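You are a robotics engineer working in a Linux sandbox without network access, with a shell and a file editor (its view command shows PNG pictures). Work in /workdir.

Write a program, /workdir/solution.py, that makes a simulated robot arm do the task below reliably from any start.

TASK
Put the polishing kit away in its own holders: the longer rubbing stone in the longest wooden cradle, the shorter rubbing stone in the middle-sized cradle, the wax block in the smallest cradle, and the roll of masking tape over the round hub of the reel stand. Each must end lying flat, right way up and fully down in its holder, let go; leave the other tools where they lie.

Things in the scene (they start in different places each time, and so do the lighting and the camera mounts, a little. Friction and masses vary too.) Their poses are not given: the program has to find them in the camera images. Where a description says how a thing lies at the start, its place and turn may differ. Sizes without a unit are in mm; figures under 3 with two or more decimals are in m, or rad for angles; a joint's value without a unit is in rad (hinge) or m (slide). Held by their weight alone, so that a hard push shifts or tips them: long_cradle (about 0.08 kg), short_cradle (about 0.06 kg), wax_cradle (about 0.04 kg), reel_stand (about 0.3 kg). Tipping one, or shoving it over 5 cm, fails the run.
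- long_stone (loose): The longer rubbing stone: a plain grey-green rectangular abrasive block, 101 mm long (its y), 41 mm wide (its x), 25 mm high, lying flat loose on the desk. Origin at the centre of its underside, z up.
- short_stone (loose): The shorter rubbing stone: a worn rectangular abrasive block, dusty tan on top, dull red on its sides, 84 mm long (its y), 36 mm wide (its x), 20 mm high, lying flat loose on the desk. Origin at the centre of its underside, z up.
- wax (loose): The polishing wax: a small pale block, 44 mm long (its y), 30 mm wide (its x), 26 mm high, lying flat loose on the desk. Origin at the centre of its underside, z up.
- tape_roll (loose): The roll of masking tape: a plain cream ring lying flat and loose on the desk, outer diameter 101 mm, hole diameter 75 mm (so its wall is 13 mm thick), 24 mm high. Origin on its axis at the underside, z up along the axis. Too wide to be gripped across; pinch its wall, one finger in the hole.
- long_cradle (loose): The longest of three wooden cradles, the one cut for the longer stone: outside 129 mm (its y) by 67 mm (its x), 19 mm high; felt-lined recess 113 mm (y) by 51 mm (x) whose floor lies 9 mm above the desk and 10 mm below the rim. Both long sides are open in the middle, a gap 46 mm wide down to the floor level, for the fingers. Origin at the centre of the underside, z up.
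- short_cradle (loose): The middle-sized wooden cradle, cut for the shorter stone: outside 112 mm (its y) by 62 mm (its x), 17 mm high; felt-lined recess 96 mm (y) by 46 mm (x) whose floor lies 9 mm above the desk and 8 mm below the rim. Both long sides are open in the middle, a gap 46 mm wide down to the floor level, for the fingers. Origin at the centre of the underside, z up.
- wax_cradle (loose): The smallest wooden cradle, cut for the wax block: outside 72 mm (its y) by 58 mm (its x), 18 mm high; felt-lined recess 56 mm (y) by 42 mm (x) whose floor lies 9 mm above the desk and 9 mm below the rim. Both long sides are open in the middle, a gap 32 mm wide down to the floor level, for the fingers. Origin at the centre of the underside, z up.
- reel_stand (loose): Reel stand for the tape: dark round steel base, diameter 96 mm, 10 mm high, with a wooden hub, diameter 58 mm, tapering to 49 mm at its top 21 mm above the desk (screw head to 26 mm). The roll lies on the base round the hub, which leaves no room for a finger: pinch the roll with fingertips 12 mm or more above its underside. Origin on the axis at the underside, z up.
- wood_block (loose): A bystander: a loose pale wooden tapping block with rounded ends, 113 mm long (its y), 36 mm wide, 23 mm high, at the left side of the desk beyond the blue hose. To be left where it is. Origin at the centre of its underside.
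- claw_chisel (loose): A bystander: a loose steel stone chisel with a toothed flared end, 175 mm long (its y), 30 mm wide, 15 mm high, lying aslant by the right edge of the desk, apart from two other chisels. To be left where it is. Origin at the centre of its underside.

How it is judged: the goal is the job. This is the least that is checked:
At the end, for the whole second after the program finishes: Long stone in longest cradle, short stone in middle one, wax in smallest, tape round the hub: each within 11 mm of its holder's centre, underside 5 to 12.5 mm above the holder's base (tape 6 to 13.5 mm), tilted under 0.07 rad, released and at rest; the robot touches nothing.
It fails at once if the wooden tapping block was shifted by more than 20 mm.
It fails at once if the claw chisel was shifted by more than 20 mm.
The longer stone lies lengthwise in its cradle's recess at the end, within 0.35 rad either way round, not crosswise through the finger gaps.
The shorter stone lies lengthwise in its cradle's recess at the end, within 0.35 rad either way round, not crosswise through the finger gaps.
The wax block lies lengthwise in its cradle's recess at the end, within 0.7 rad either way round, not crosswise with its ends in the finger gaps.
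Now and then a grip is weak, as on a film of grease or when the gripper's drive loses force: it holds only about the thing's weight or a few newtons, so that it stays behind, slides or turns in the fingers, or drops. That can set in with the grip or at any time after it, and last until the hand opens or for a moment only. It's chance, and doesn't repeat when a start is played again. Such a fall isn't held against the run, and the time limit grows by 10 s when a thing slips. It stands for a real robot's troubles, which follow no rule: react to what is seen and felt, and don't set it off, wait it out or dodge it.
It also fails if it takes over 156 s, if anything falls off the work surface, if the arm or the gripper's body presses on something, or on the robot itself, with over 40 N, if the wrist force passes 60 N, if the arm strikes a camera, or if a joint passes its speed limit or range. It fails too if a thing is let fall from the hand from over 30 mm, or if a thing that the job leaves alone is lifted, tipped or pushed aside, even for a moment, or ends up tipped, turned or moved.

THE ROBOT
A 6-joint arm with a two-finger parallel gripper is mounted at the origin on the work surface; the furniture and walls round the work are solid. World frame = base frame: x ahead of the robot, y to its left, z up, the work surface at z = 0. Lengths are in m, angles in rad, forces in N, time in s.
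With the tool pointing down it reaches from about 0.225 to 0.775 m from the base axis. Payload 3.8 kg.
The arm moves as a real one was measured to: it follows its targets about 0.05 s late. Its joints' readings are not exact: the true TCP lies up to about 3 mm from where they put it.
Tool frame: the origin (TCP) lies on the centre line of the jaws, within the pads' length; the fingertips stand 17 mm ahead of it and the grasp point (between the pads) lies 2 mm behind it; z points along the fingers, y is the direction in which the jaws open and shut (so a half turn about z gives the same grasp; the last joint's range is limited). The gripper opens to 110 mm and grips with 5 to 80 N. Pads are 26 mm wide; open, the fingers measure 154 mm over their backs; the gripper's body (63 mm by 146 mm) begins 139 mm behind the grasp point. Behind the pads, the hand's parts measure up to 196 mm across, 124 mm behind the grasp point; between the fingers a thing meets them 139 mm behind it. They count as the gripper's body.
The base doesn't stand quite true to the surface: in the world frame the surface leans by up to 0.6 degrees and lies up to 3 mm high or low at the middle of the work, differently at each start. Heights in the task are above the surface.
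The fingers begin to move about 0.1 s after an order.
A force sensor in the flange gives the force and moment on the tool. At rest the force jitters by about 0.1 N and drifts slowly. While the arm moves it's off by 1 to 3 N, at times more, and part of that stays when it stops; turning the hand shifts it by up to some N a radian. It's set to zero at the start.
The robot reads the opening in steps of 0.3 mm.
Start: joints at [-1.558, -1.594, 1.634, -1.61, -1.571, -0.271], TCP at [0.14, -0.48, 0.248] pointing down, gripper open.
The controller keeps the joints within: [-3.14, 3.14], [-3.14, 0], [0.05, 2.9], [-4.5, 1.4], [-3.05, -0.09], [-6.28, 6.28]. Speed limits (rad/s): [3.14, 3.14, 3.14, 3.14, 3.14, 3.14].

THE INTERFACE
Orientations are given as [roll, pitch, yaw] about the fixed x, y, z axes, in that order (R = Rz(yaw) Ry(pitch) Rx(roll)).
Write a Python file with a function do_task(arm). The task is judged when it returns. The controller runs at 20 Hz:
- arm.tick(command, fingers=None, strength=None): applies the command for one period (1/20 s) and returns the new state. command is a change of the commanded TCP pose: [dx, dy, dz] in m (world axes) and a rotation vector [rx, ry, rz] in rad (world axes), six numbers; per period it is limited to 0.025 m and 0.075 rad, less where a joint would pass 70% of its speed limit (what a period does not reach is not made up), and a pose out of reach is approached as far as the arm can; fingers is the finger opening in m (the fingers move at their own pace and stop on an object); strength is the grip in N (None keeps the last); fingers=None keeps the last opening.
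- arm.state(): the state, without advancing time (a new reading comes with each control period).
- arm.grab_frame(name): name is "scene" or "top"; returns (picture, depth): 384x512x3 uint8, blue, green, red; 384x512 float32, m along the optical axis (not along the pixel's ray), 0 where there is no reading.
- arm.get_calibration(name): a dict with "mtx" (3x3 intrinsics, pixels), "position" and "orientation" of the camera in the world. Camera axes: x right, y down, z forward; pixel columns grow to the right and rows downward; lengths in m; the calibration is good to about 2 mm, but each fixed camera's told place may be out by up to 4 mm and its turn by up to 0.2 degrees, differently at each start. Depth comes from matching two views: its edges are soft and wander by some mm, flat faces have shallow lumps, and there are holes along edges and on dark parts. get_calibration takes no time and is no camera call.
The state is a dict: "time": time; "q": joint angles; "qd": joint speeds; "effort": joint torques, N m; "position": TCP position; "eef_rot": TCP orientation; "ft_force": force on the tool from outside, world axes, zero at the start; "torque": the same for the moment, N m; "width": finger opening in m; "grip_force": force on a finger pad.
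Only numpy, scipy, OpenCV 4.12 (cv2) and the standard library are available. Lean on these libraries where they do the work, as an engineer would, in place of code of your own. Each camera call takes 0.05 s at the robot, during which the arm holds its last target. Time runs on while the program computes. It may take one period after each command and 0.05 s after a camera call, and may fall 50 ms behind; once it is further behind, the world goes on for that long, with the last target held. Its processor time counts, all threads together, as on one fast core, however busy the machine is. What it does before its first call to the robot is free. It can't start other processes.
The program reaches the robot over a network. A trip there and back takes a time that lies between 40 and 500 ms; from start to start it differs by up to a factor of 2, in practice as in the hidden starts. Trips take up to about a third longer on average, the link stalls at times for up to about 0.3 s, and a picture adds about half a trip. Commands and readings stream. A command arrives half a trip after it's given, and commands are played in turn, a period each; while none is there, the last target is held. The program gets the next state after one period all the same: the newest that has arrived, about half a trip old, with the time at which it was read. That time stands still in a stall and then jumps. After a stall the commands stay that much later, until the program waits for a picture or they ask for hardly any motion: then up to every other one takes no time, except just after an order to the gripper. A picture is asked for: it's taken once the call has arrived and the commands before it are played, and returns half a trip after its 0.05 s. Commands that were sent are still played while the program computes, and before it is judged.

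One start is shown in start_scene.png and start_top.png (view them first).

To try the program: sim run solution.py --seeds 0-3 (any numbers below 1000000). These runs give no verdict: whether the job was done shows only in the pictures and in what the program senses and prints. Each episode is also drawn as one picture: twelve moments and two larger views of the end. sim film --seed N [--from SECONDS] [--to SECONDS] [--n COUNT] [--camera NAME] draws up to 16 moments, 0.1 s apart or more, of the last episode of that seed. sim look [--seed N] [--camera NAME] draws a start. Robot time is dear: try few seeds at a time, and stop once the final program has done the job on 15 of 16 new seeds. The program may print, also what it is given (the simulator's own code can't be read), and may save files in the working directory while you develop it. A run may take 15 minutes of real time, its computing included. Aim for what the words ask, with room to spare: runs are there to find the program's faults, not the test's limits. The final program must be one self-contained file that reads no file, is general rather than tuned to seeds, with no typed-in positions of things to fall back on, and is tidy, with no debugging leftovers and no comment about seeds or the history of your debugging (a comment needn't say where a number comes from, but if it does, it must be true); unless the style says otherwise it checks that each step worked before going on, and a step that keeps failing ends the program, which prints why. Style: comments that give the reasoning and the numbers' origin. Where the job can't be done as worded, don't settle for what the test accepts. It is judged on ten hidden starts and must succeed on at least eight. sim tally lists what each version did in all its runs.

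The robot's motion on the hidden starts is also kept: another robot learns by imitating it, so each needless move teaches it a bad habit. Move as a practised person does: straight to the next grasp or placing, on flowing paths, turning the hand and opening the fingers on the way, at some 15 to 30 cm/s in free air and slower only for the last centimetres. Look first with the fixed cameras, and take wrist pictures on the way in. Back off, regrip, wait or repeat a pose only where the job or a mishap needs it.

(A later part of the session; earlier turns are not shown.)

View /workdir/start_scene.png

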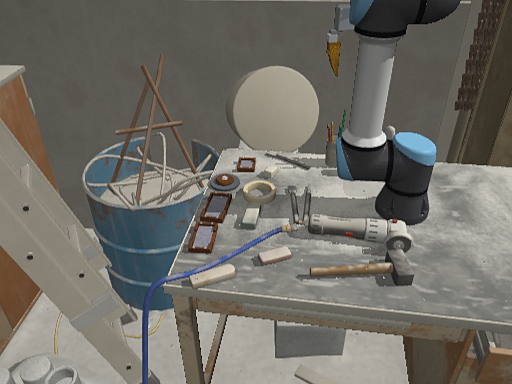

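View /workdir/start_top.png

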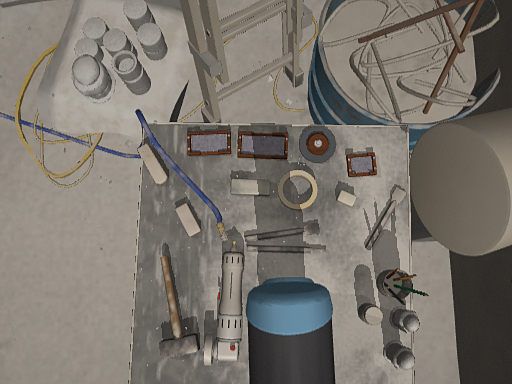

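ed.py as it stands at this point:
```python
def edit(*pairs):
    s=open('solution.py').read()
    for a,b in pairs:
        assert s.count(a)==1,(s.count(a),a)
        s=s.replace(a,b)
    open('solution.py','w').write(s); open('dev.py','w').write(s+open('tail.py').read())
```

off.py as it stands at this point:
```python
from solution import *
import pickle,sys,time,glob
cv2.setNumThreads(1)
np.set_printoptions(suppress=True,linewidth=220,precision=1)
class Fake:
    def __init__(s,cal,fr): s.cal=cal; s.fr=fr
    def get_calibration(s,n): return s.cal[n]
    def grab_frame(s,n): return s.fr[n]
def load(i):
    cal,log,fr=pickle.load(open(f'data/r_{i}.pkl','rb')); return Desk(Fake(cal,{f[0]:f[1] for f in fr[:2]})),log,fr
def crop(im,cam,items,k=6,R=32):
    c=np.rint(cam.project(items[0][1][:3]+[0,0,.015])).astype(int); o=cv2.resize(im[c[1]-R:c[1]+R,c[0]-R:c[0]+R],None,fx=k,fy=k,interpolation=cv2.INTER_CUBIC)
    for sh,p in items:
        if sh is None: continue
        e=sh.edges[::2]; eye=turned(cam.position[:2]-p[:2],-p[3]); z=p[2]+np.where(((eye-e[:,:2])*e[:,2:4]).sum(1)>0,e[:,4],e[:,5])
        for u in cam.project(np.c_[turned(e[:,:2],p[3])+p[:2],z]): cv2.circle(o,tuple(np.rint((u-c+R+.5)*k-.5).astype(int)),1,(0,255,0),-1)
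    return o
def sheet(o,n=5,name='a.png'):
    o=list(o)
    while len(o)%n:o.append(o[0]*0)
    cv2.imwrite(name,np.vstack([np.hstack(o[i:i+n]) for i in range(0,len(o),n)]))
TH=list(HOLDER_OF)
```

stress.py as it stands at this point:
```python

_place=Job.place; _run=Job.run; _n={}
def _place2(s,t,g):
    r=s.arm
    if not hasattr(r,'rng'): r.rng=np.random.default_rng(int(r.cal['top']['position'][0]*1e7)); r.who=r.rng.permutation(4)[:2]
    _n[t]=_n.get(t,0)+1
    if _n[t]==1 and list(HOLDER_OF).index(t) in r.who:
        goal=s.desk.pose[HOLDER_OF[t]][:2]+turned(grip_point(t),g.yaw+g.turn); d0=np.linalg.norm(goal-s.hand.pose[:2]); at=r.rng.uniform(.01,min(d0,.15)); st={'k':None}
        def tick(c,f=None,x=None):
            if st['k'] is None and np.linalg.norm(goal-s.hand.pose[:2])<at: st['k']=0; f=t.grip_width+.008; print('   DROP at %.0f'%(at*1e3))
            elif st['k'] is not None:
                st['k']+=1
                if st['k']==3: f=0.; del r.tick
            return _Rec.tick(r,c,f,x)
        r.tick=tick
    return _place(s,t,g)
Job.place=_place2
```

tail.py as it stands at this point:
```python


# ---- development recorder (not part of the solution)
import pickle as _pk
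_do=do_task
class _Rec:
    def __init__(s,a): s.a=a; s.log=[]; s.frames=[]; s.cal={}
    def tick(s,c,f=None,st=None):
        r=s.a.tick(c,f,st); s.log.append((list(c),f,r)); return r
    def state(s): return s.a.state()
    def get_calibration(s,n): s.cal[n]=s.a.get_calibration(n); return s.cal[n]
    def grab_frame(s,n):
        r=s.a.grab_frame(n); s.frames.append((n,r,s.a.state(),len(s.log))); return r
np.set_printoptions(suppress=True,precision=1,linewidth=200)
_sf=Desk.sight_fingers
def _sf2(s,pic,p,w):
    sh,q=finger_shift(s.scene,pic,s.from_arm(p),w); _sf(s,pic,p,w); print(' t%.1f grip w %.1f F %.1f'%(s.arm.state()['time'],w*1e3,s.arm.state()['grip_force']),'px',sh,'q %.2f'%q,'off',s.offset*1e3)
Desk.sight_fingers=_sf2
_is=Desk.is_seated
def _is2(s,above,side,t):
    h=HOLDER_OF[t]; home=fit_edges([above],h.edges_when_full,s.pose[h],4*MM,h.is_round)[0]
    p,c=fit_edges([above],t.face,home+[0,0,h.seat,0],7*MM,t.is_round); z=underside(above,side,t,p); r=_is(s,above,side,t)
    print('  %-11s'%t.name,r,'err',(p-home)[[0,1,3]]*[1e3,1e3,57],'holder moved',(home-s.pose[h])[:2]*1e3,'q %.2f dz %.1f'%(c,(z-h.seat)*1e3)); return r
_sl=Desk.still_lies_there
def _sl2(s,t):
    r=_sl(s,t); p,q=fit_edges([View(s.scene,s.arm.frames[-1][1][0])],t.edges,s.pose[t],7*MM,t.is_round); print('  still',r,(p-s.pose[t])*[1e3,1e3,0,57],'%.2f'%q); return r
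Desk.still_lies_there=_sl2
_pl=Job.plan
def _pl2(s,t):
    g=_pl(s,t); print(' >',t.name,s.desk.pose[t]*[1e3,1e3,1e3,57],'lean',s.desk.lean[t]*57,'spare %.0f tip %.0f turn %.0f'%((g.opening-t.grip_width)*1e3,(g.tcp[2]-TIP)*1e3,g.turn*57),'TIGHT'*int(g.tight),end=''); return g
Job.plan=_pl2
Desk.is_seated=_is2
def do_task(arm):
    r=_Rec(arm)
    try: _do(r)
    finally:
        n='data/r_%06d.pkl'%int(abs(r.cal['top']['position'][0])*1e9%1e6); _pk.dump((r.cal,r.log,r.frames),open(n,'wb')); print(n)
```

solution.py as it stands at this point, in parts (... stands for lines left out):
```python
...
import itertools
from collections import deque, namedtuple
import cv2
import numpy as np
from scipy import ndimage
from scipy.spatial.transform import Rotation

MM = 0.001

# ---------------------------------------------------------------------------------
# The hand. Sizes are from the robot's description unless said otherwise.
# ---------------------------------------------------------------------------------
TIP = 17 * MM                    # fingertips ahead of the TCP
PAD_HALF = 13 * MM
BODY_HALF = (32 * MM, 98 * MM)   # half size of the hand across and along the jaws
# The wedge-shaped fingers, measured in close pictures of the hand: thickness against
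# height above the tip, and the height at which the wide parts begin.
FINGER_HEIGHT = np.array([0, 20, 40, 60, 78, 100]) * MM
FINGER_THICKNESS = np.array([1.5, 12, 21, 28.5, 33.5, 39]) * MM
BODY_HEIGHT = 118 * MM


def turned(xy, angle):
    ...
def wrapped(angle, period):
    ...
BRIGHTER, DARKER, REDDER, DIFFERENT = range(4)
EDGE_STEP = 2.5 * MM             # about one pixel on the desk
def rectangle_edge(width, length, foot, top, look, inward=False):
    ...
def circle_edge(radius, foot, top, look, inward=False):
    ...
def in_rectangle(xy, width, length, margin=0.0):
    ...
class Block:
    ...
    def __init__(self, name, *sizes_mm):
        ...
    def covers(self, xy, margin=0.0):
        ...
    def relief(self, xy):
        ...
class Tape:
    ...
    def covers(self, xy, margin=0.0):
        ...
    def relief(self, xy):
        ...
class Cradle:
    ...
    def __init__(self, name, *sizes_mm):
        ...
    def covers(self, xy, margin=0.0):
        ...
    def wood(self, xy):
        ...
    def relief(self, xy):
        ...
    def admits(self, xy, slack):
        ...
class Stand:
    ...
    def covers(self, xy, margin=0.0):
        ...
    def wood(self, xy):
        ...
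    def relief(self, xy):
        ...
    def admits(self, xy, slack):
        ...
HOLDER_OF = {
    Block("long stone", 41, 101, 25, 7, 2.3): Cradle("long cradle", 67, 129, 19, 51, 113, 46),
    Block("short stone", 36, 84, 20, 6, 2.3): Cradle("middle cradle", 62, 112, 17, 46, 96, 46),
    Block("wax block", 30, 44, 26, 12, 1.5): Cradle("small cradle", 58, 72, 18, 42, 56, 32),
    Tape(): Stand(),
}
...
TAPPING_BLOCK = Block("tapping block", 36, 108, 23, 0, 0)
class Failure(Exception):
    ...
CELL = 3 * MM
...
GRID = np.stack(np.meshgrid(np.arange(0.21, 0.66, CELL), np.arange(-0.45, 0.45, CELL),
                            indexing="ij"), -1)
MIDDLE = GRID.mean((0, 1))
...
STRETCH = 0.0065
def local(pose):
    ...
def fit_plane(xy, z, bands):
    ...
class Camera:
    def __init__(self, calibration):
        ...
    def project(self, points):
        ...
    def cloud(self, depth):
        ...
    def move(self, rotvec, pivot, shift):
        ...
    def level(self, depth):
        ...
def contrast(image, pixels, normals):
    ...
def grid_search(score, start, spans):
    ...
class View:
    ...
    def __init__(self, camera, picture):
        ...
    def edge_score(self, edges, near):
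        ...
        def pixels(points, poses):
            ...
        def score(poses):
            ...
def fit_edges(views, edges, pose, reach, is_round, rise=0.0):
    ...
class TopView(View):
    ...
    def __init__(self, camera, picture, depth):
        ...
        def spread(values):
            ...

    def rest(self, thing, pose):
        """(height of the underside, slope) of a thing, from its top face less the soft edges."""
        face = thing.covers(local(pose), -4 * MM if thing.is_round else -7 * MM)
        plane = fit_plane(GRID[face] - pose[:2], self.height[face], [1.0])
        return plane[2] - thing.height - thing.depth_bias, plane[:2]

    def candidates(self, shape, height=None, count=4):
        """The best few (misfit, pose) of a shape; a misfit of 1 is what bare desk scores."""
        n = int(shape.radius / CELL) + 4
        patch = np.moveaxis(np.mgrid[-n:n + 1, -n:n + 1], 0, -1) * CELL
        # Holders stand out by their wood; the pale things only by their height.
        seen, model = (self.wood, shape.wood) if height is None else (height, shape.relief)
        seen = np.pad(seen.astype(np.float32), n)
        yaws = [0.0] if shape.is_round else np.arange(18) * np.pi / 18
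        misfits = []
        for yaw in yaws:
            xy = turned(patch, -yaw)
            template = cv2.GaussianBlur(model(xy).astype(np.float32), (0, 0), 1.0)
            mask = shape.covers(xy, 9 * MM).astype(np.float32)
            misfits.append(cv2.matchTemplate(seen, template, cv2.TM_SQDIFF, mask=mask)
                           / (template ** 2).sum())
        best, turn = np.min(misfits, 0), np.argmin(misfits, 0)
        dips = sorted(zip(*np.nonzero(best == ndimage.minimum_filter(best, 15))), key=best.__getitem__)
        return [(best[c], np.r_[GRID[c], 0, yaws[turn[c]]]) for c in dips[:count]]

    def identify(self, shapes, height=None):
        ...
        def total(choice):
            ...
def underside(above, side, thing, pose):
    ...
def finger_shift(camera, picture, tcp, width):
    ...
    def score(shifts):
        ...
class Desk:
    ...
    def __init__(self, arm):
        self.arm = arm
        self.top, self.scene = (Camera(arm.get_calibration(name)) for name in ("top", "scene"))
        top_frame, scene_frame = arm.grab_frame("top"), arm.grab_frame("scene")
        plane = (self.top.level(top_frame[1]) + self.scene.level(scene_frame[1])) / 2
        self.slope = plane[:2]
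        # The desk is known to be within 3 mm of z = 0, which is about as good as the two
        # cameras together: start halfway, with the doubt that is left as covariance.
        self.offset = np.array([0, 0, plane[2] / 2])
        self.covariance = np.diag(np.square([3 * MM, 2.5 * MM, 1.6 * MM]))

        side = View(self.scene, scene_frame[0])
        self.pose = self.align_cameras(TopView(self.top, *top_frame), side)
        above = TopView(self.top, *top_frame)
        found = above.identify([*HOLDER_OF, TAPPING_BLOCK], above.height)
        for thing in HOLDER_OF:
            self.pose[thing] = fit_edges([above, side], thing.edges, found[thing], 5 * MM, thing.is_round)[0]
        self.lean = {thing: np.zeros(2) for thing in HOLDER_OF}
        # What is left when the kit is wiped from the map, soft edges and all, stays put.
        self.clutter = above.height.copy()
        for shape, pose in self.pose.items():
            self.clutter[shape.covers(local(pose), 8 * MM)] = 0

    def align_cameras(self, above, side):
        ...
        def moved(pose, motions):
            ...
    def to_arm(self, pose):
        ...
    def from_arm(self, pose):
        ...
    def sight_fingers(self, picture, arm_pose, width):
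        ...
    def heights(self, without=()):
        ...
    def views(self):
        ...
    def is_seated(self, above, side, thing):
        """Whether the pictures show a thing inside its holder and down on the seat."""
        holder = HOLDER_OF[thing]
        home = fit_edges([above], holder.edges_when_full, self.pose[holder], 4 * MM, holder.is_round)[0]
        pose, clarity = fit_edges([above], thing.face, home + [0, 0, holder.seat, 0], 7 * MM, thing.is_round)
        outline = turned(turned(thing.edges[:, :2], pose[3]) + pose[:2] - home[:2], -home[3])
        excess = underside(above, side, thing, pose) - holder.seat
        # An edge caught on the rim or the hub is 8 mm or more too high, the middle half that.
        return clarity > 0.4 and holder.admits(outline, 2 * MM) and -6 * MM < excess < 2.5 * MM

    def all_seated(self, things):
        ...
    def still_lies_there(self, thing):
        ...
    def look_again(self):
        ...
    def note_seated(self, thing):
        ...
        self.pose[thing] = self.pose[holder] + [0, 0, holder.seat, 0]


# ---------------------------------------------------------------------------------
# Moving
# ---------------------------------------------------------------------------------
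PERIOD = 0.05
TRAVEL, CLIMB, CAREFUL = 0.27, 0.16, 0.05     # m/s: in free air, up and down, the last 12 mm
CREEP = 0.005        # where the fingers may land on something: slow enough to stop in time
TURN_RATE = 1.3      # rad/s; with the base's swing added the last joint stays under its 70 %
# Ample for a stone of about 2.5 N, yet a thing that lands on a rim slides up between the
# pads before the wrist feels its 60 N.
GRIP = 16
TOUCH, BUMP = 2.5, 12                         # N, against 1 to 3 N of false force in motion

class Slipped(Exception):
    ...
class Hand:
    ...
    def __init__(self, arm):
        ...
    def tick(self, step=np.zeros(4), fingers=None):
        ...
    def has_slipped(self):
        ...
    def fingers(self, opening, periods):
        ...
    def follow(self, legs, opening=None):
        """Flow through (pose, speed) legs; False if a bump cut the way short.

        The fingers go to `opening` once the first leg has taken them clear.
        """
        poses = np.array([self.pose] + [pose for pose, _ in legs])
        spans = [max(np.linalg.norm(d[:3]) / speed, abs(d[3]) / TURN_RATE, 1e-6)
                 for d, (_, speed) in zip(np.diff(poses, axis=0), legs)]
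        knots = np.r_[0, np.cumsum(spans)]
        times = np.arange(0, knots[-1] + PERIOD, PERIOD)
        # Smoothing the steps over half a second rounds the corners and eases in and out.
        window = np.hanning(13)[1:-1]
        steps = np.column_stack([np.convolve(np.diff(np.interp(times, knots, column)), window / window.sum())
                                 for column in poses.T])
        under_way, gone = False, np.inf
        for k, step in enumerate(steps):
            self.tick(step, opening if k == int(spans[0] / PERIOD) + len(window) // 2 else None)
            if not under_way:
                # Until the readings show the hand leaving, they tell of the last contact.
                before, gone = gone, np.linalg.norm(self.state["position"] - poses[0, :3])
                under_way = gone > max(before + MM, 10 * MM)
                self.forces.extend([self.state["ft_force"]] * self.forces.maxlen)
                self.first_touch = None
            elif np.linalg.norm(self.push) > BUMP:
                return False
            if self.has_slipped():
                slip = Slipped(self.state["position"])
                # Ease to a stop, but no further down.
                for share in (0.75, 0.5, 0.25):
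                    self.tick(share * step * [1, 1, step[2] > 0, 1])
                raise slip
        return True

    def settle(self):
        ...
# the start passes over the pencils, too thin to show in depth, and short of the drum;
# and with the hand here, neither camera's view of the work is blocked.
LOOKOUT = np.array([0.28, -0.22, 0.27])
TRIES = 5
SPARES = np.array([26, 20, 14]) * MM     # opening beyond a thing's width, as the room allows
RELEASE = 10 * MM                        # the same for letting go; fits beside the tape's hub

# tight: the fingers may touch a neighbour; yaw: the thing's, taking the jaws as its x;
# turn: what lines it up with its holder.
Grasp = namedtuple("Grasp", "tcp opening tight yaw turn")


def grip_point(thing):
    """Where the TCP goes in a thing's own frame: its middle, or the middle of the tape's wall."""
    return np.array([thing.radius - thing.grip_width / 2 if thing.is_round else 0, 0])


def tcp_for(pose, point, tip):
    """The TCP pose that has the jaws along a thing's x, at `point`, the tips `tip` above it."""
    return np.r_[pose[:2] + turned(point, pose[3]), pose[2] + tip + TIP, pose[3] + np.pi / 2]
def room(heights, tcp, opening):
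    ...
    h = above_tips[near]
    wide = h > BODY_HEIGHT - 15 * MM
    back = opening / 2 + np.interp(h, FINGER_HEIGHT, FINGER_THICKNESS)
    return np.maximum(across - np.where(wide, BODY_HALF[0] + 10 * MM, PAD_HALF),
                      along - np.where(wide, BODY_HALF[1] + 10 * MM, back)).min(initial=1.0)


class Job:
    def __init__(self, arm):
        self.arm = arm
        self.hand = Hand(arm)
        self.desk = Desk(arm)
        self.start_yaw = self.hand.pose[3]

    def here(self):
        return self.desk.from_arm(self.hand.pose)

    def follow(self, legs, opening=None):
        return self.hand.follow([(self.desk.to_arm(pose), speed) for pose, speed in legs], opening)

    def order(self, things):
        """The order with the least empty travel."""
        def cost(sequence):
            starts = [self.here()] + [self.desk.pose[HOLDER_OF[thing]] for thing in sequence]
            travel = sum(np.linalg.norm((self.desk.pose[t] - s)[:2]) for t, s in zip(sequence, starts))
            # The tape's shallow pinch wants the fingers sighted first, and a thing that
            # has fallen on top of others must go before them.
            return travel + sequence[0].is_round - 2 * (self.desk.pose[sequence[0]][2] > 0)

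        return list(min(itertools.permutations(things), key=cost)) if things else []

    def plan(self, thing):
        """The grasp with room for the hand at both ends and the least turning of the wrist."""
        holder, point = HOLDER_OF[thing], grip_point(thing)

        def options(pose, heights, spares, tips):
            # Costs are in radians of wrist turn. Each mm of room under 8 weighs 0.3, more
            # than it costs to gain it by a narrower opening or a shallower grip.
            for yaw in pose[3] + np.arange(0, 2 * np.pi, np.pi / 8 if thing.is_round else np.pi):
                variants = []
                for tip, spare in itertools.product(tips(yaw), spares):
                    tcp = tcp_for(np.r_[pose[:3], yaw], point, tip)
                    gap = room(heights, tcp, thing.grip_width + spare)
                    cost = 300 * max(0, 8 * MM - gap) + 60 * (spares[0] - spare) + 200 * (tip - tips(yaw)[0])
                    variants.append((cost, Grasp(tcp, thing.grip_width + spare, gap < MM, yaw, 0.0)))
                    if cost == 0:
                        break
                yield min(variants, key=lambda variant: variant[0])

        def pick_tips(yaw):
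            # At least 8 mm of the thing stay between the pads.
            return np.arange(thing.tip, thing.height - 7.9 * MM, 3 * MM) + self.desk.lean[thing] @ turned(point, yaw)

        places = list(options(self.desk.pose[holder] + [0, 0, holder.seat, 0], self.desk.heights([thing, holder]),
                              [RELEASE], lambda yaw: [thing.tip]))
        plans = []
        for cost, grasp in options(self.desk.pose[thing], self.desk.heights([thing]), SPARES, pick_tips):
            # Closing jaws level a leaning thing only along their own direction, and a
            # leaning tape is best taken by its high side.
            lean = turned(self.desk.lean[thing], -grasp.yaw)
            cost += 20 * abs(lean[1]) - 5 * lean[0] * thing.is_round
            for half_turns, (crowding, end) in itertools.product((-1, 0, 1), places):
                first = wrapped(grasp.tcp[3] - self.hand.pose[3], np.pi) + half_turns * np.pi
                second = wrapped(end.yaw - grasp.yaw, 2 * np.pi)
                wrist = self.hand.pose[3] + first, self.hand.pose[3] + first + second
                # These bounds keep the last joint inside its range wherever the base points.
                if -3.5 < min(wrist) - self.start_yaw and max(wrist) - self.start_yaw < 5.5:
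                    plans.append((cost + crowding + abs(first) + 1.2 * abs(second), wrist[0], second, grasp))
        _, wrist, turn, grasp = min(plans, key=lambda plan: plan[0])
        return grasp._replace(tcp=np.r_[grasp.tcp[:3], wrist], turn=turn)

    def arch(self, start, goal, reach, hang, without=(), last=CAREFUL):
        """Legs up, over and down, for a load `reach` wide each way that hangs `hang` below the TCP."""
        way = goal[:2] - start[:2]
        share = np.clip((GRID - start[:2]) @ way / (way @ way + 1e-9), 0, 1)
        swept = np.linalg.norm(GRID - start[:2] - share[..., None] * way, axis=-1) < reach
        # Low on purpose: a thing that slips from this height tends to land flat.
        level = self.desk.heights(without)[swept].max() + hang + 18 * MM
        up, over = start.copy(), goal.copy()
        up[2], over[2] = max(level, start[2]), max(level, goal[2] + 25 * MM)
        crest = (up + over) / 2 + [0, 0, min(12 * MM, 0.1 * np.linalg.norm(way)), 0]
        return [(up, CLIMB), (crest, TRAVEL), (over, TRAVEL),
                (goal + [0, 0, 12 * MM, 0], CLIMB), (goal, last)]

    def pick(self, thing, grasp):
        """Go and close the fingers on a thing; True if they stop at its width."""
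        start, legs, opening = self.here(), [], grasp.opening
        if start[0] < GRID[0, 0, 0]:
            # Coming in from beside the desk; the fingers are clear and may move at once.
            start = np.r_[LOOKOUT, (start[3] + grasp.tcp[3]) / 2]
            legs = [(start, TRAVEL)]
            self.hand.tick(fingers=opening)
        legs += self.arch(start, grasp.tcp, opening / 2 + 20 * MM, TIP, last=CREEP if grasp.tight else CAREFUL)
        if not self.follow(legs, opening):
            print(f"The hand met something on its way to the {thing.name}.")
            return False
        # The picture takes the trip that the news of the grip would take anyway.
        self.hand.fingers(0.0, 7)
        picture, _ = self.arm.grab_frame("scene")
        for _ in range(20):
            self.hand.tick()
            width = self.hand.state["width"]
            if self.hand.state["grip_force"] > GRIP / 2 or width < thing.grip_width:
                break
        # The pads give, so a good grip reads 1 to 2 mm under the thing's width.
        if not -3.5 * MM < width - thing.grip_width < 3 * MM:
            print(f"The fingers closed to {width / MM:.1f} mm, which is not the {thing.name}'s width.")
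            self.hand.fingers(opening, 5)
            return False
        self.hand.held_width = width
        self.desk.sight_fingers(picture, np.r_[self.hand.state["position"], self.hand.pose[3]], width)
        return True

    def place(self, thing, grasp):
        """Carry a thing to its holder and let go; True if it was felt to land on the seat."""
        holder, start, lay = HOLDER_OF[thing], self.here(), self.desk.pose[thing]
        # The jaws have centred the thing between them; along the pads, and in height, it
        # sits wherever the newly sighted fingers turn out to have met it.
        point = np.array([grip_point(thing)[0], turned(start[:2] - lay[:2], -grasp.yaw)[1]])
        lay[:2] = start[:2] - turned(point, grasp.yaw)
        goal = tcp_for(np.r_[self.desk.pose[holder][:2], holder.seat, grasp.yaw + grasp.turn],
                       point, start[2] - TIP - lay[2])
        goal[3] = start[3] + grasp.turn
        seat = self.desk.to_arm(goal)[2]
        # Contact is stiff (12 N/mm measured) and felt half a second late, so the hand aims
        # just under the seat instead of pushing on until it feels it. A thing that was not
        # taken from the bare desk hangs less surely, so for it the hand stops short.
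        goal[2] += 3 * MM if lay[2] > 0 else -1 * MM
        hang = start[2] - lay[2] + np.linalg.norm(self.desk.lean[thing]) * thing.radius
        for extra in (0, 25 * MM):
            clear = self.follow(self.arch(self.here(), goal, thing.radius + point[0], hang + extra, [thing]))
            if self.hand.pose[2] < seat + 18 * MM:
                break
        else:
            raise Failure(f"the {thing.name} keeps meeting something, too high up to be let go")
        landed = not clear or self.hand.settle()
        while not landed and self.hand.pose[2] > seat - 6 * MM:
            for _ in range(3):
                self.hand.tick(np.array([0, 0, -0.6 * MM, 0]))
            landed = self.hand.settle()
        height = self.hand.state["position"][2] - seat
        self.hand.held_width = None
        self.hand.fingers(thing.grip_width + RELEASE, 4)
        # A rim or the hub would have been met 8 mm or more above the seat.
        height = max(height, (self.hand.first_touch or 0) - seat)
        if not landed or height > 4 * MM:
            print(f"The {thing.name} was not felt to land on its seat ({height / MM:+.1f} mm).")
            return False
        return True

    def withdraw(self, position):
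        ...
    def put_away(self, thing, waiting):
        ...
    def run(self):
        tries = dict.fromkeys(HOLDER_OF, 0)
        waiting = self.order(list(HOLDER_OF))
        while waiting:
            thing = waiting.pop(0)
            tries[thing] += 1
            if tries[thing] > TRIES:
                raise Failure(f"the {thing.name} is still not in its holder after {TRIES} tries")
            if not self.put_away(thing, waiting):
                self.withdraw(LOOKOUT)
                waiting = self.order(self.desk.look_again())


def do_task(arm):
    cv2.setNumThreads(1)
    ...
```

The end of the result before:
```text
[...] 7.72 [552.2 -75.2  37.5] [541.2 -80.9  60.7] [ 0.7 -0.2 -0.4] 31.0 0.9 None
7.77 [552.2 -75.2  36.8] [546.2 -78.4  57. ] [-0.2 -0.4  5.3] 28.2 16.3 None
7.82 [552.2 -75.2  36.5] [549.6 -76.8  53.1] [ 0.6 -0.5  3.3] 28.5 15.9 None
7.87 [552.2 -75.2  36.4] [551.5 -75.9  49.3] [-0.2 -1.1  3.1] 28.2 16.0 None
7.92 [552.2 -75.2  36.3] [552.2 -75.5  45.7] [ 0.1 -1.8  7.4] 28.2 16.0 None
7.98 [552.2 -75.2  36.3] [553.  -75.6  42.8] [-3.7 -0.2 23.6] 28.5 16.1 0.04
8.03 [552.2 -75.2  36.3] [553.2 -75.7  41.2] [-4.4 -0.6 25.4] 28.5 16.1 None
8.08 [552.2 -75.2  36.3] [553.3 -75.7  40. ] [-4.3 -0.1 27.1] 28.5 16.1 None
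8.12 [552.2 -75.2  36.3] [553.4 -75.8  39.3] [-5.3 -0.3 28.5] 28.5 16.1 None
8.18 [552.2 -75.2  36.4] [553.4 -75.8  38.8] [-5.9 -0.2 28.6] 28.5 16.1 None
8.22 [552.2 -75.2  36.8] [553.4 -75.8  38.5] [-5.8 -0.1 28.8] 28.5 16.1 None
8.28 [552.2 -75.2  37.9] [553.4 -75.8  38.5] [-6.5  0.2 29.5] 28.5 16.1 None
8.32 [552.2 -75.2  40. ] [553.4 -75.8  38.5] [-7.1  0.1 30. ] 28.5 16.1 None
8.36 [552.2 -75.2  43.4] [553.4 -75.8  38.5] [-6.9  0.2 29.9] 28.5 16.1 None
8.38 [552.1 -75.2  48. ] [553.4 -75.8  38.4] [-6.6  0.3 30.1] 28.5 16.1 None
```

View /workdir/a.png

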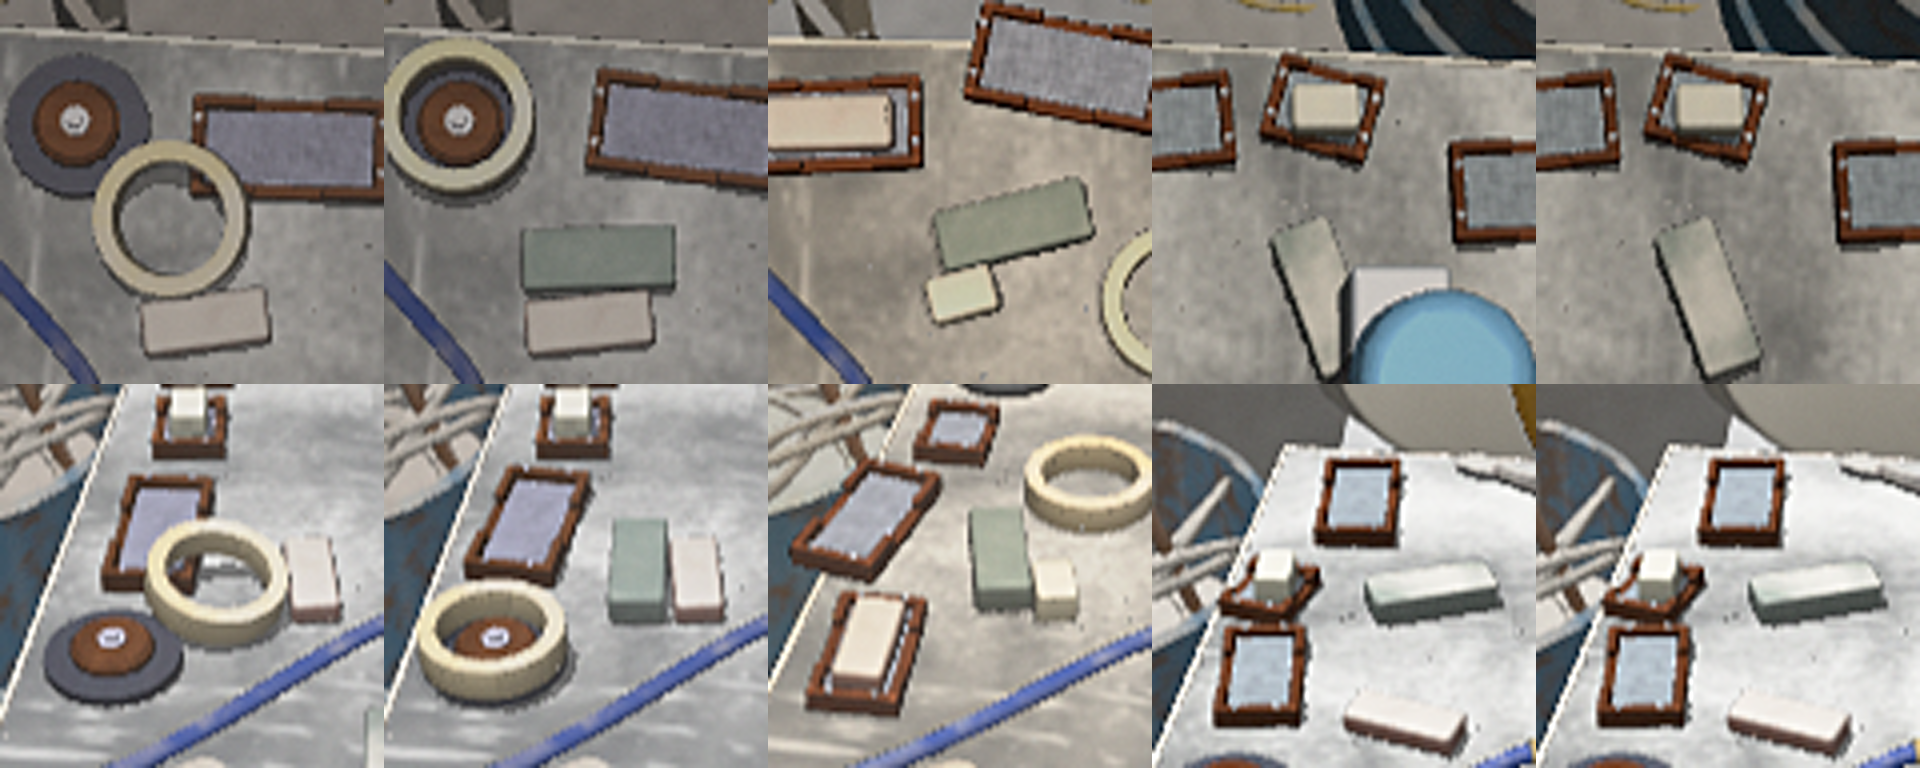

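```bash
cd /workdir; python3 - <<'E'
from ed import edit
s=open('solution.py').read()
def between(a,b): i=s.index(a); return s[i:s.index(b,i)]
edit(
("    def candidates(self",'''    def tint(self, thing, pose):
        """The green-to-red tint of a thing's top face, much the same in sun and shade."""
        points = np.c_[turned(0.8 * thing.face[:, :2], pose[3]), thing.face[:, 5]] + pose[:3]
        u, v = np.rint(self.camera.project(points)).astype(int).T
        return np.median(self.lab[v, u, 1] / (self.lab[v, u, 0] + 16))

    def candidates(self'''),
("        self.lean = {thing: np.zeros(2) for thing in HOLDER_OF}\n",'''        self.lean = {thing: np.zeros(2) for thing in HOLDER_OF}
        self.tint = {thing: above.tint(thing, self.pose[thing]) for thing in HOLDER_OF if not thing.is_round}
        self.overturned = {}
'''),
("        excess = underside(above, side, thing, pose) - holder.seat\n",'''        excess = underside(above, side, thing, pose) - holder.seat
        if thing in self.tint:
            # The stones are dusty only on top, so one that has rolled over shows its colour.
            self.overturned[thing] = abs(above.tint(thing, pose) - self.tint[thing]) > 0.04
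'''),
(between("                # Ease to a stop","                raise slip"),
'''                # Ease to a stop, rising away from whatever now lies under the fingers.
                for share in (0.75, 0.5, 0.25):
                    self.tick(share * np.r_[step[:2], max(step[2], 5 * MM), step[3]])
'''),
("TRAVEL, CLIMB, CAREFUL = 0.27, 0.16, 0.05     # m/s: in free air, up and down, the last 12 mm\n",
"TRAVEL, CLIMB, CAREFUL = 0.27, 0.16, 0.045    # m/s: in free air, up and down, the last centimetre\nENTER = 0.013        # past a holder's rim: 6 mm in the half second it takes to react\n"),
(between("# tight: the fingers","\n\ndef grip_point"),
'''# width: the thing's, between the jaws; tight: a finger may touch something on the way down;
# yaw: the direction of the jaws; turn: what then lines the thing up with its holder.
Grasp = namedtuple("Grasp", "tcp width opening tight yaw turn")
'''),
("        self.start_yaw = self.hand.pose[3]\n","        self.start_yaw = self.hand.pose[3]\n        self.tries = dict.fromkeys(HOLDER_OF, 0)\n"),
("class Job:",'''def route(start, goal, from_front):
    """Points of a gentle curve in plan; it can swing out to enter the row of holders head-on."""
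    bend = (start[:2] + goal[:2]) / 2
    if from_front:
        bend = np.array([max(start[0], goal[0] - 0.12), goal[1]])
    t = np.linspace(0, 1, 17)[:, None]
    return (1 - t) ** 2 * start[:2] + 2 * t * (1 - t) * bend + t ** 2 * goal[:2]


def grasps(thing, pose, lean, heights, spares):
    """(cost, Grasp) for each direction of the jaws; costs are in radians of wrist turn."""
    holder, point = HOLDER_OF[thing], grip_point(thing)
    for k, yaw in enumerate(pose[3] + np.linspace(0, 2 * np.pi, 16 if thing.is_round else 4, endpoint=False)):
        # A block hemmed in after a fall is taken by its ends, the tips above its cradle's rim.
        by_ends = k % 2 == 1 and not thing.is_round
        width = thing.length if by_ends else thing.grip_width
        lowest = holder.height - holder.seat + 3 * MM if by_ends else thing.tip
        variants = []
        # At least 8 mm of the thing stay between the pads.
        for tip, spare in itertools.product(np.arange(lowest, thing.height - 7.9 * MM, 3 * MM), spares):
            tcp = tcp_for(np.r_[pose[:3], yaw], point, tip + lean @ turned(point, yaw))
            opening = min(width + spare, MAX_OPENING)
            gap = room(heights, tcp, opening)
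            # Room under 8 mm costs more than gaining it by a narrower or shallower grip.
            cost = (300 * max(0, 8 * MM - gap) + 20 * (gap < MM) + 5 * by_ends
                    + 60 * (spares[0] - spare) + 200 * (tip - lowest))
            variants.append((cost, Grasp(tcp, width, opening, gap < MM or opening - width < 12 * MM, yaw, 0.0)))
            if gap >= 8 * MM:
                break
        yield min(variants, key=lambda variant: variant[0])


class Job:'''),
(between("    def order(self","    def pick(self"),
'''    def order(self, things):
        """The order with the least empty travel that carries no thing over another."""
        pose = self.desk.pose
        # What falls on the bare desk lands flat; what falls on a neighbour may roll over.
        crosses = {(a, b): np.linalg.norm(route(pose[a], pose[HOLDER_OF[a]], True) - pose[b][:2], axis=1).min()
                   < b.radius + 25 * MM for a, b in itertools.permutations(things, 2)}

        def cost(sequence):
            starts = [self.here()] + [pose[HOLDER_OF[thing]] for thing in sequence]
            travel = sum(np.linalg.norm((pose[thing] - start)[:2]) for thing, start in zip(sequence, starts))
            first = sequence[0]
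            return (travel + 0.4 * sum(crosses[pair] for pair in itertools.combinations(sequence, 2))
                    + (first.is_round and len(things) == 4)     # its shallow pinch wants the fingers sighted
                    + 3 * (self.tries[first] > 2)               # clearing the others may make room for it
                    - 2 * (pose[first][2] > 0))                 # it may be lying on another

        return list(min(itertools.permutations(things), key=cost)) if things else []

    def plan(self, thing):
        """The grasp with room for the hand at both ends and the least turning of the wrist."""
        desk, holder = self.desk, HOLDER_OF[thing]
        ends = list(grasps(thing, desk.pose[holder] + [0, 0, holder.seat, 0], np.zeros(2),
                           desk.heights([thing, holder]), [RELEASE]))
        plans = []
        for cost, grasp in grasps(thing, desk.pose[thing], desk.lean[thing], desk.heights([thing]), SPARES):
            # Closing jaws level a leaning thing only along their own direction, and a
            # leaning tape is best taken by its high side.
            lean = turned(desk.lean[thing], -grasp.yaw)
            cost += 20 * abs(lean[1]) - 5 * lean[0] * thing.is_round
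            for half_turns, (crowding, end) in itertools.product((-1, 0, 1), ends):
                first = wrapped(grasp.tcp[3] - self.hand.pose[3], np.pi) + half_turns * np.pi
                second = wrapped(end.yaw - grasp.yaw, 2 * np.pi)
                wrist = self.hand.pose[3] + first
                # These bounds keep the last joint inside its range wherever the base points.
                if end.width == grasp.width and all(-3.5 < w - self.start_yaw < 5.5 for w in (wrist, wrist + second)):
                    plans.append((cost + crowding + abs(first) + 1.2 * abs(second), wrist, second, grasp))
        _, wrist, turn, grasp = min(plans, key=lambda plan: plan[0])
        return grasp._replace(tcp=np.r_[grasp.tcp[:3], wrist], turn=turn)

    def arch(self, start, goal, reach, hang, load=None):
        """Legs up and over to above the goal, for something `reach` wide that hangs below the TCP."""
        points = route(start, goal, load is not None)
        along = np.r_[0, np.cumsum(np.linalg.norm(np.diff(points, axis=0), axis=1) + 1e-6)]
        yaws = np.interp(along, along[[0, -1]], [start[3], goal[3]])
        centres = points if load is None else points - turned(grip_point(load), yaws - np.pi / 2)
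        heights = self.desk.heights([load])
        # Low on purpose, so that a thing that slips has no far to fall.
        levels = [heights[np.hypot(*(GRID - c).T).T < reach + 10 * MM].max(initial=5 * MM) + hang + 20 * MM
                  for c in centres]
        levels[0], levels[-1] = max(levels[0], start[2]), max(levels[-1], goal[2] + 30 * MM)
        # Pulled taut like a string over the obstacles, the path has no dips.
        taut = np.max([np.interp(along, along[[i, j]], [levels[i], levels[j]], 0, 0)
                       for i, j in itertools.combinations(range(len(levels)), 2)], 0)
        return [(pose, TRAVEL if k else CLIMB) for k, pose in enumerate(np.c_[points, taut, yaws])]

'''),
("has no far to fall","has not far to fall"),
(between("        legs += self.arch(start, grasp.tcp","        if not self.follow(legs, opening)"),
'''        legs += self.arch(start, grasp.tcp, opening / 2 + 10 * MM, TIP)
        slow_way, slow_speed = (22 * MM, CREEP) if grasp.tight else (12 * MM, CAREFUL)
        legs += [(grasp.tcp + [0, 0, slow_way, 0], CLIMB), (grasp.tcp, slow_speed)]
'''),
("or width < thing.grip_width:","or width < grasp.width:"),("< width - thing.grip_width <","< width - grasp.width <"),
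(between("        goal = tcp_for(np.r_[self.desk.pose[holder]","        goal[3] ="),
'''        tip = start[2] - TIP - lay[2] - self.desk.lean[thing] @ turned(point, grasp.yaw)
        goal = tcp_for(np.r_[self.desk.pose[holder][:2], holder.seat, grasp.yaw + grasp.turn], point, tip)
'''),
("else -1 * MM","else -0.8 * MM"),
(between("        for extra in (0, 25","            if self.hand.pose[2] < seat + 18"),
'''        # Should the thing drop at the last moment, the fingers snap shut above it. So they
        # go slowly through the heights at which they would meet it, on the rim or the seat.
        overlap = thing.height - tip
        descent = [(goal + [0, 0, overlap + 11 * MM, 0], CLIMB), (goal + [0, 0, overlap - 3 * MM, 0], ENTER),
                   (goal, CAREFUL)]
        for extra in (0, 25 * MM):      # after a bump on the way, once more and higher
            clear = self.follow(self.arch(self.here(), goal, thing.radius, hang + extra, thing) + descent)
'''),
("if self.hand.pose[2] < seat + 18 * MM:","if self.hand.pose[2] < seat + 25 * MM and np.linalg.norm((self.here() - goal)[:2]) < 3 * MM:"),
("self.hand.fingers(thing.grip_width + RELEASE, 4)","self.hand.fingers(min(grasp.width + RELEASE, MAX_OPENING), 4)"),
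("PAD_HALF = 13 * MM\n","PAD_HALF = 13 * MM\nMAX_OPENING = 110 * MM\n"),
("        tries = dict.fromkeys(HOLDER_OF, 0)\n        waiting","        waiting"),
("            tries[thing] += 1\n            if tries[thing]","            self.tries[thing] += 1\n            if self.tries[thing]"),
("                waiting = self.order(self.desk.look_again())\n",'''                waiting = self.order(self.desk.look_again())
        for thing, overturned in self.desk.overturned.items():
            if overturned:
                raise Failure(f"the {thing.name} lies wrong way up, and this program cannot turn it over")
'''),
)
E
cat > t9.py <<'E'
from off import *
for i in '385195 473662 922444 948922 170510 529027'.split():
    D,log,fr=load(i); A=TopView(D.top,*[f for f in fr if f[0]=='top'][-1][1])
    print(i,[round(float(A.tint(t,fit_edges([A],t.face,D.pose[HOLDER_OF[t]]+[0,0,.009,0],7*MM,False)[0])-D.tint[t]),3) for t in TH[:3]])
E
python3 t9.py
sed -i "s/f=t.grip_width+.008/f=g.width+.003/; s/st\['k'\]==3/st['k']==2/" stress.py; sed -i 's/g.opening-t.grip_width/g.opening-g.width/; s/.TIGHT.\*int(g.tight)/"TIGHT"*int(g.tight),"ENDS"*int(g.width!=t.grip_width)/' tail.py; cat solution.py tail.py > dev.py
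cat dev.py stress.py touch.py > dev2.py; sim run dev2.py --seeds 6-9 | grep -v "False err.*dz -[12][0-9]"
```

```text
385195 [-0.001, 0.001, -0.001]
473662 [-0.003, -0.002, -0.0]
922444 [0.001, -0.001, -0.001]
948922 [-0.002, -0.001, -0.001]
170510 [-0.002, 0.003, -0.0]
529027 [-0.04, -0.002, 0.002]
seed 6: ran (62.28 s, 3.43 s of it while the program computed)
  peaks (forces smoothed over 0.04 s; joint_speed as a share of its limit): {'wrist_N': 15.12, 'joint_speed': 0.54}
  printed:
     > wax block [425.7 -50.    0.   69.1] lean [0. 0.] spare 26 tip 12 turn -65   t5.8 grip w 28.8 F 16.0 px [-0.7  0.2] q 0.77 off [-2.1 -0.5  2.5]
     > short stone [417.1 101.2   0.    8.7] lean [0. 0.] spare 26 tip 6 turn -9   t11.8 grip w 35.2 F 11.0 px [0.5 0.5] q 0.93 off [-1.1 -1.2  2.9]
    The short stone slipped from the fingers.
      still True [ 3.  -0.5  0.   0.7] 0.69
     > short stone [416.3 101.    0.    8.7] lean [0. 0.] spare 26 tip 6 turn -9   t15.5 grip w 34.4 F 16.0 px [0.2 0.4] q 0.92 off [-0.7 -1.6  3.2]
     > tape roll [ 417.  -175.8    0.     0. ] lean [0. 0.] spare 26 tip 13 turn -0   t22.1 grip w 13.3 F 15.0 px [-0.6  0. ] q 0.84 off [-1.6 -1.9  3. ]
       DROP at 113
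     > long stone [349.3 301.1   0.    1.1] lean [0. 0.] spare 26 tip 7 turn -2   t28.9 grip w 39.2 F 16.0 px [0.9 0.3] q 0.93 off [-0.1 -2.9  2.6]
    The long stone slipped from the fingers.
      still False [3. 7. 0. 0.] 0.65
      short stone True err [ 2.3 -3.   0.3] holder moved [0. 0.] q 0.85 dz -1.5
      wax block   True err [ 0.5  0.  -0.8] holder moved [ 0.  -0.1] q 0.82 dz -0.9
      tape roll   True err [1.6 4.  0. ] holder moved [0. 0.] q 0.78 dz 1.0
     > long stone [351.1 299.9   0.    1.2] lean [0. 0.] spare 26 tip 7 turn -2   t38.0 grip w 39.2 F 16.0 px [0.3 0.1] q 0.91 off [ 0.4 -3.1  2.5]
       DROP at 118
    The long stone slipped from the fingers.
      short stone True err [ 2.3 -3.   0.3] holder moved [0. 0.] q 0.85 dz -1.5
      wax block   True err [ 0.7 -0.2 -0.2] holder moved [ 0.1 -0.1] q 0.82 dz -0.7
      tape roll   True err [1.4 3.8 0. ] holder moved [0. 0.] q 0.78 dz 0.9
     > long stone [486.3  79.8   0.   -0.1] lean [0. 0.] spare 9 tip 13 turn -5 TIGHT ENDS t51.2 grip w 98.7 F 16.0 px [-0.5 -0.6] q 0.70 off [-0.3 -3.7  1.3]
      tape roll   True err [1.6 3.8 0. ] holder moved [-0.2  0. ] q 0.78 dz 1.4
      wax block   True err [ 0.7 -0.2 -0.2] holder moved [ 0.1 -0.1] q 0.82 dz -1.4
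      short stone True err [ 2.3 -3.   0.3] holder moved [0. 0.] q 0.85 dz -1.8
      long stone  True err [-2.8  0.   1.8] holder moved [ 0.4 -0.1] q 0.59 dz -1.7
    TOUCH true-est mm 1.2
    All four things are seen to lie in their holders.
    data/r_281967.pkl
seed 7: ran (49.91 s, 3.35 s of it while the program computed)
  peaks (forces smoothed over 0.04 s; joint_speed as a share of its limit): {'wrist_N': 29.3, 'joint_speed': 0.56}
  printed:
     > short stone [433.5 -70.9   0.   83.9] lean [0. 0.] spare 26 tip 6 turn -89   t5.9 grip w 34.7 F 16.0 px [-0.1  1.2] q 0.68 off [-0.1 -2.5  2.3]
     > wax block [449.1 125.9   0.  104.2] lean [0. 0.] spare 26 tip 12 turn 79   t12.7 grip w 28.5 F 16.0 px [0.3 0.3] q 0.81 off [ 0.5 -2.8  2.6]
       DROP at 51
    The wax block slipped from the fingers.
      short stone True err [-0.7  0.5 -1. ] holder moved [0. 0.] q 0.76 dz -1.5
      wax block   True err [-3.5  3.  -8. ] holder moved [0. 0.] q 0.76 dz -3.2
     > tape roll [ 385.6 -164.7    0.     0. ] lean [0. 0.] spare 26 tip 13 turn 0   t21.5 grip w 14.1 F 16.3 px [-0.3  0.5] q 0.82 off [ 0.  -2.9  3.2]
     > long stone [337.7 275.3   0.  143. ] lean [0. 0.] spare 26 tip 7 turn 42   t28.6 grip w 39.2 F 16.0 px [0.7 0. ] q 0.73 off [ 1.3 -3.3  2.8]
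       DROP at 142
    The long stone slipped from the fingers.
      short stone True err [-0.7  0.5 -0.9] holder moved [0.  0.1] q 0.75 dz -2.3
      wax block   True err [-3.5  3.  -7.7] holder moved [0. 0.] q 0.76 dz -2.6
      tape roll   True err [0.5 3.5 0. ] holder moved [0. 0.] q 0.84 dz 0.2
     > long stone [448.6  77.8   0.  173.3] lean [0. 0.] spare 26 tip 7 turn 11   t37.7 grip w 39.2 F 16.0 px [-0.3 -0.1] q 0.76 off [ 0.8 -3.6  2.5]
      tape roll   True err [0.5 3.5 0. ] holder moved [0. 0.] q 0.83 dz 0.6
      wax block   True err [-3.5  3.  -8. ] holder moved [0.  0.1] q 0.75 dz -2.0
      short stone True err [-0.7  0.5 -1.2] holder moved [0. 0.] q 0.75 dz -2.6
      long stone  True err [-0.5  0.2  0.2] holder moved [ 1.4 -0.3] q 0.74 dz -0.3
    TOUCH true-est mm -1.1
    All four things are seen to lie in their holders.
    data/r_940225.pkl
seed 8: ran (52.19 s, 3.74 s of it while the program computed)
  peaks (forces smoothed over 0.04 s; joint_speed as a share of its limit): {'wrist_N': 7.44, 'joint_speed': 0.51}
  printed:
     > wax block [444.1 113.7   0.   21.8] lean [0. 0.] spare 26 tip 12 turn -23   t6.5 grip w 28.5 F 16.0 px [0.  0.6] q 0.73 off [ 0.2 -1.2  1.6]
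     > tape roll [424.8 -28.9   0.    0. ] lean [0. 0.] spare 26 tip 13 turn 0   t12.3 grip w 12.4 F 16.3 px [-0.3  0.4] q 0.76 off [-0.3 -1.7  2. ]
    The tape roll slipped from the fingers.
      still False [-7.9 -2.5  0.   0. ] 0.54
      wax block   True err [ 0.9 -2.1  0. ] holder moved [0. 0.] q 0.93 dz -0.6
     > short stone [ 391.1 -166.     0.    95.6] lean [0. 0.] spare 26 tip 6 turn 81   t19.9 grip w 34.4 F 16.0 px [-0.4  0.1] q 0.58 off [-1.  -1.4  2.4]
     > long stone [333.8 293.    0.  172.4] lean [0. 0.] spare 26 tip 7 turn 9   t26.9 grip w 39.2 F 16.0 px [ 0.6 -0.2] q 0.81 off [-0.  -1.3  2.1]
       DROP at 28
    The long stone slipped from the fingers.
      long stone  True err [ 4.3  0.9 -0.5] holder moved [0.1 0. ] q 0.80 dz -1.2
      short stone True err [-0.9  3.   1. ] holder moved [0.1 0.1] q 0.86 dz -1.5
      wax block   True err [ 0.9 -2.1  0. ] holder moved [0. 0.] q 0.93 dz -0.8
     > tape roll [417.5 -31.3   0.    0. ] lean [0. 0.] spare 26 tip 13 turn 0   t36.0 grip w 13.8 F 5.5 px [-0.2 -0.3] q 0.80 off [-0.4 -1.3  1.8]
    The tape roll slipped from the fingers.
      still True [0.4 3.8 0.  0. ] 0.62
     > tape roll [417.9 -31.3   0.    0. ] lean [0. 0.] spare 26 tip 13 turn 0   t39.2 grip w 12.7 F 15.4 px [-0.1  0. ] q 0.75 off [-0.5 -1.4  1.7]
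      tape roll   True err [2.8 2.8 0. ] holder moved [-0.2  0. ] q 0.72 dz -0.2
      wax block   True err [ 1.1 -2.1  0. ] holder moved [-0.1 -0.1] q 0.93 dz -0.9
      short stone True err [-0.9  3.   1. ] holder moved [0.1 0.1] q 0.86 dz -1.9
      long stone  True err [ 4.3  0.9 -0.5] holder moved [0.1 0. ] q 0.80 dz -1.5
    TOUCH true-est mm -1.5
    All four things are seen to lie in their holders.
    data/r_529027.pkl
seed 9: ran (53.59 s, 3.97 s of it while the program computed)
  peaks (forces smoothed over 0.04 s; joint_speed as a share of its limit): {'wrist_N': 14.84, 'joint_speed': 0.57}
  printed:
     > wax block [ 394.  -155.4    0.    54.8] lean [0. 0.] spare 26 tip 12 turn -54   t6.2 grip w 28.8 F 16.0 px [-0.5  0.6] q 0.85 off [-1.5 -1.3  0.4]
       DROP at 70
    The wax block slipped from the fingers.
      wax block   True err [ 1.1 -3.2 -0.4] holder moved [0. 0.] q 0.55 dz 2.2
     > tape roll [383.6 283.3   0.    0. ] lean [0. 0.] spare 26 tip 13 turn 0   t16.0 grip w 14.7 F 16.7 px [0.7 0.8] q 0.91 off [-0.1 -2.9  0.7]
     > short stone [433.7 109.5   0.   72. ] lean [0. 0.] spare 26 tip 6 turn -67   t22.5 grip w 34.4 F 16.0 px [-0.2  0. ] q 0.84 off [-0.4 -3.1  0.6]
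       DROP at 44
    The short stone slipped from the fingers.
      short stone True err [ 0.5  1.4 -1.2] holder moved [0. 0.] q 0.82 dz -1.1
      wax block   False err [ 1.1 -3.2 -0.4] holder moved [0. 0.] q 0.56 dz 4.4
      tape roll   True err [-2.1  4.9  0. ] holder moved [0. 0.] q 0.86 dz -0.1
     > wax block [543.2 -74.5  15.6   0.5] lean [-37.3   3.2] spare 26 tip 28 turn -0   t32.0 grip w 32.7 F 14.8 px [-0.3  0.1] q 0.90 off [-0.8 -3.5  0.4]
    The wax block was not felt to land on its seat (+5.1 mm).
      tape roll   True err [-2.  5.  0.] holder moved [-0.1 -0.1] q 0.87 dz -0.3
      wax block   True err [ 1.1  4.3 -0.1] holder moved [-2.6 -0.4] q 0.85 dz -2.1
      short stone True err [ 0.5  1.4 -1.1] holder moved [0. 0.] q 0.82 dz -1.3
     > long stone [430.5 -58.    0.  109.2] lean [0. 0.] spare 26 tip 7 turn 72   t40.5 grip w 39.2 F 16.0 px [ 0.1 -0.4] q 0.82 off [-0.6 -3.4  0. ]
      tape roll   True err [-2.   4.9  0. ] holder moved [-0.1  0. ] q 0.87 dz -0.1
      wax block   True err [ 1.1  4.3 -0.1] holder moved [-2.6 -0.4] q 0.85 dz -1.2
      short stone True err [ 0.5  1.4 -1.4] holder moved [0. 0.] q 0.82 dz -1.5
      long stone  True err [ 0.5 -0.2  0.2] holder moved [ 0.2 -0.2] q 0.88 dz -1.5
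    TOUCH true-est mm -0.2
    All four things are seen to lie in their holders.
    data/r_366561.pkl
seed 6 drawn, picture: /workdir/pics/film_27_6.png
seed 7 drawn, picture: /workdir/pics/film_27_7.png
seed 8 drawn, picture: /workdir/pics/film_27_8.png
seed 9 drawn, picture: /workdir/pics/film_27_9.png
4 run
```

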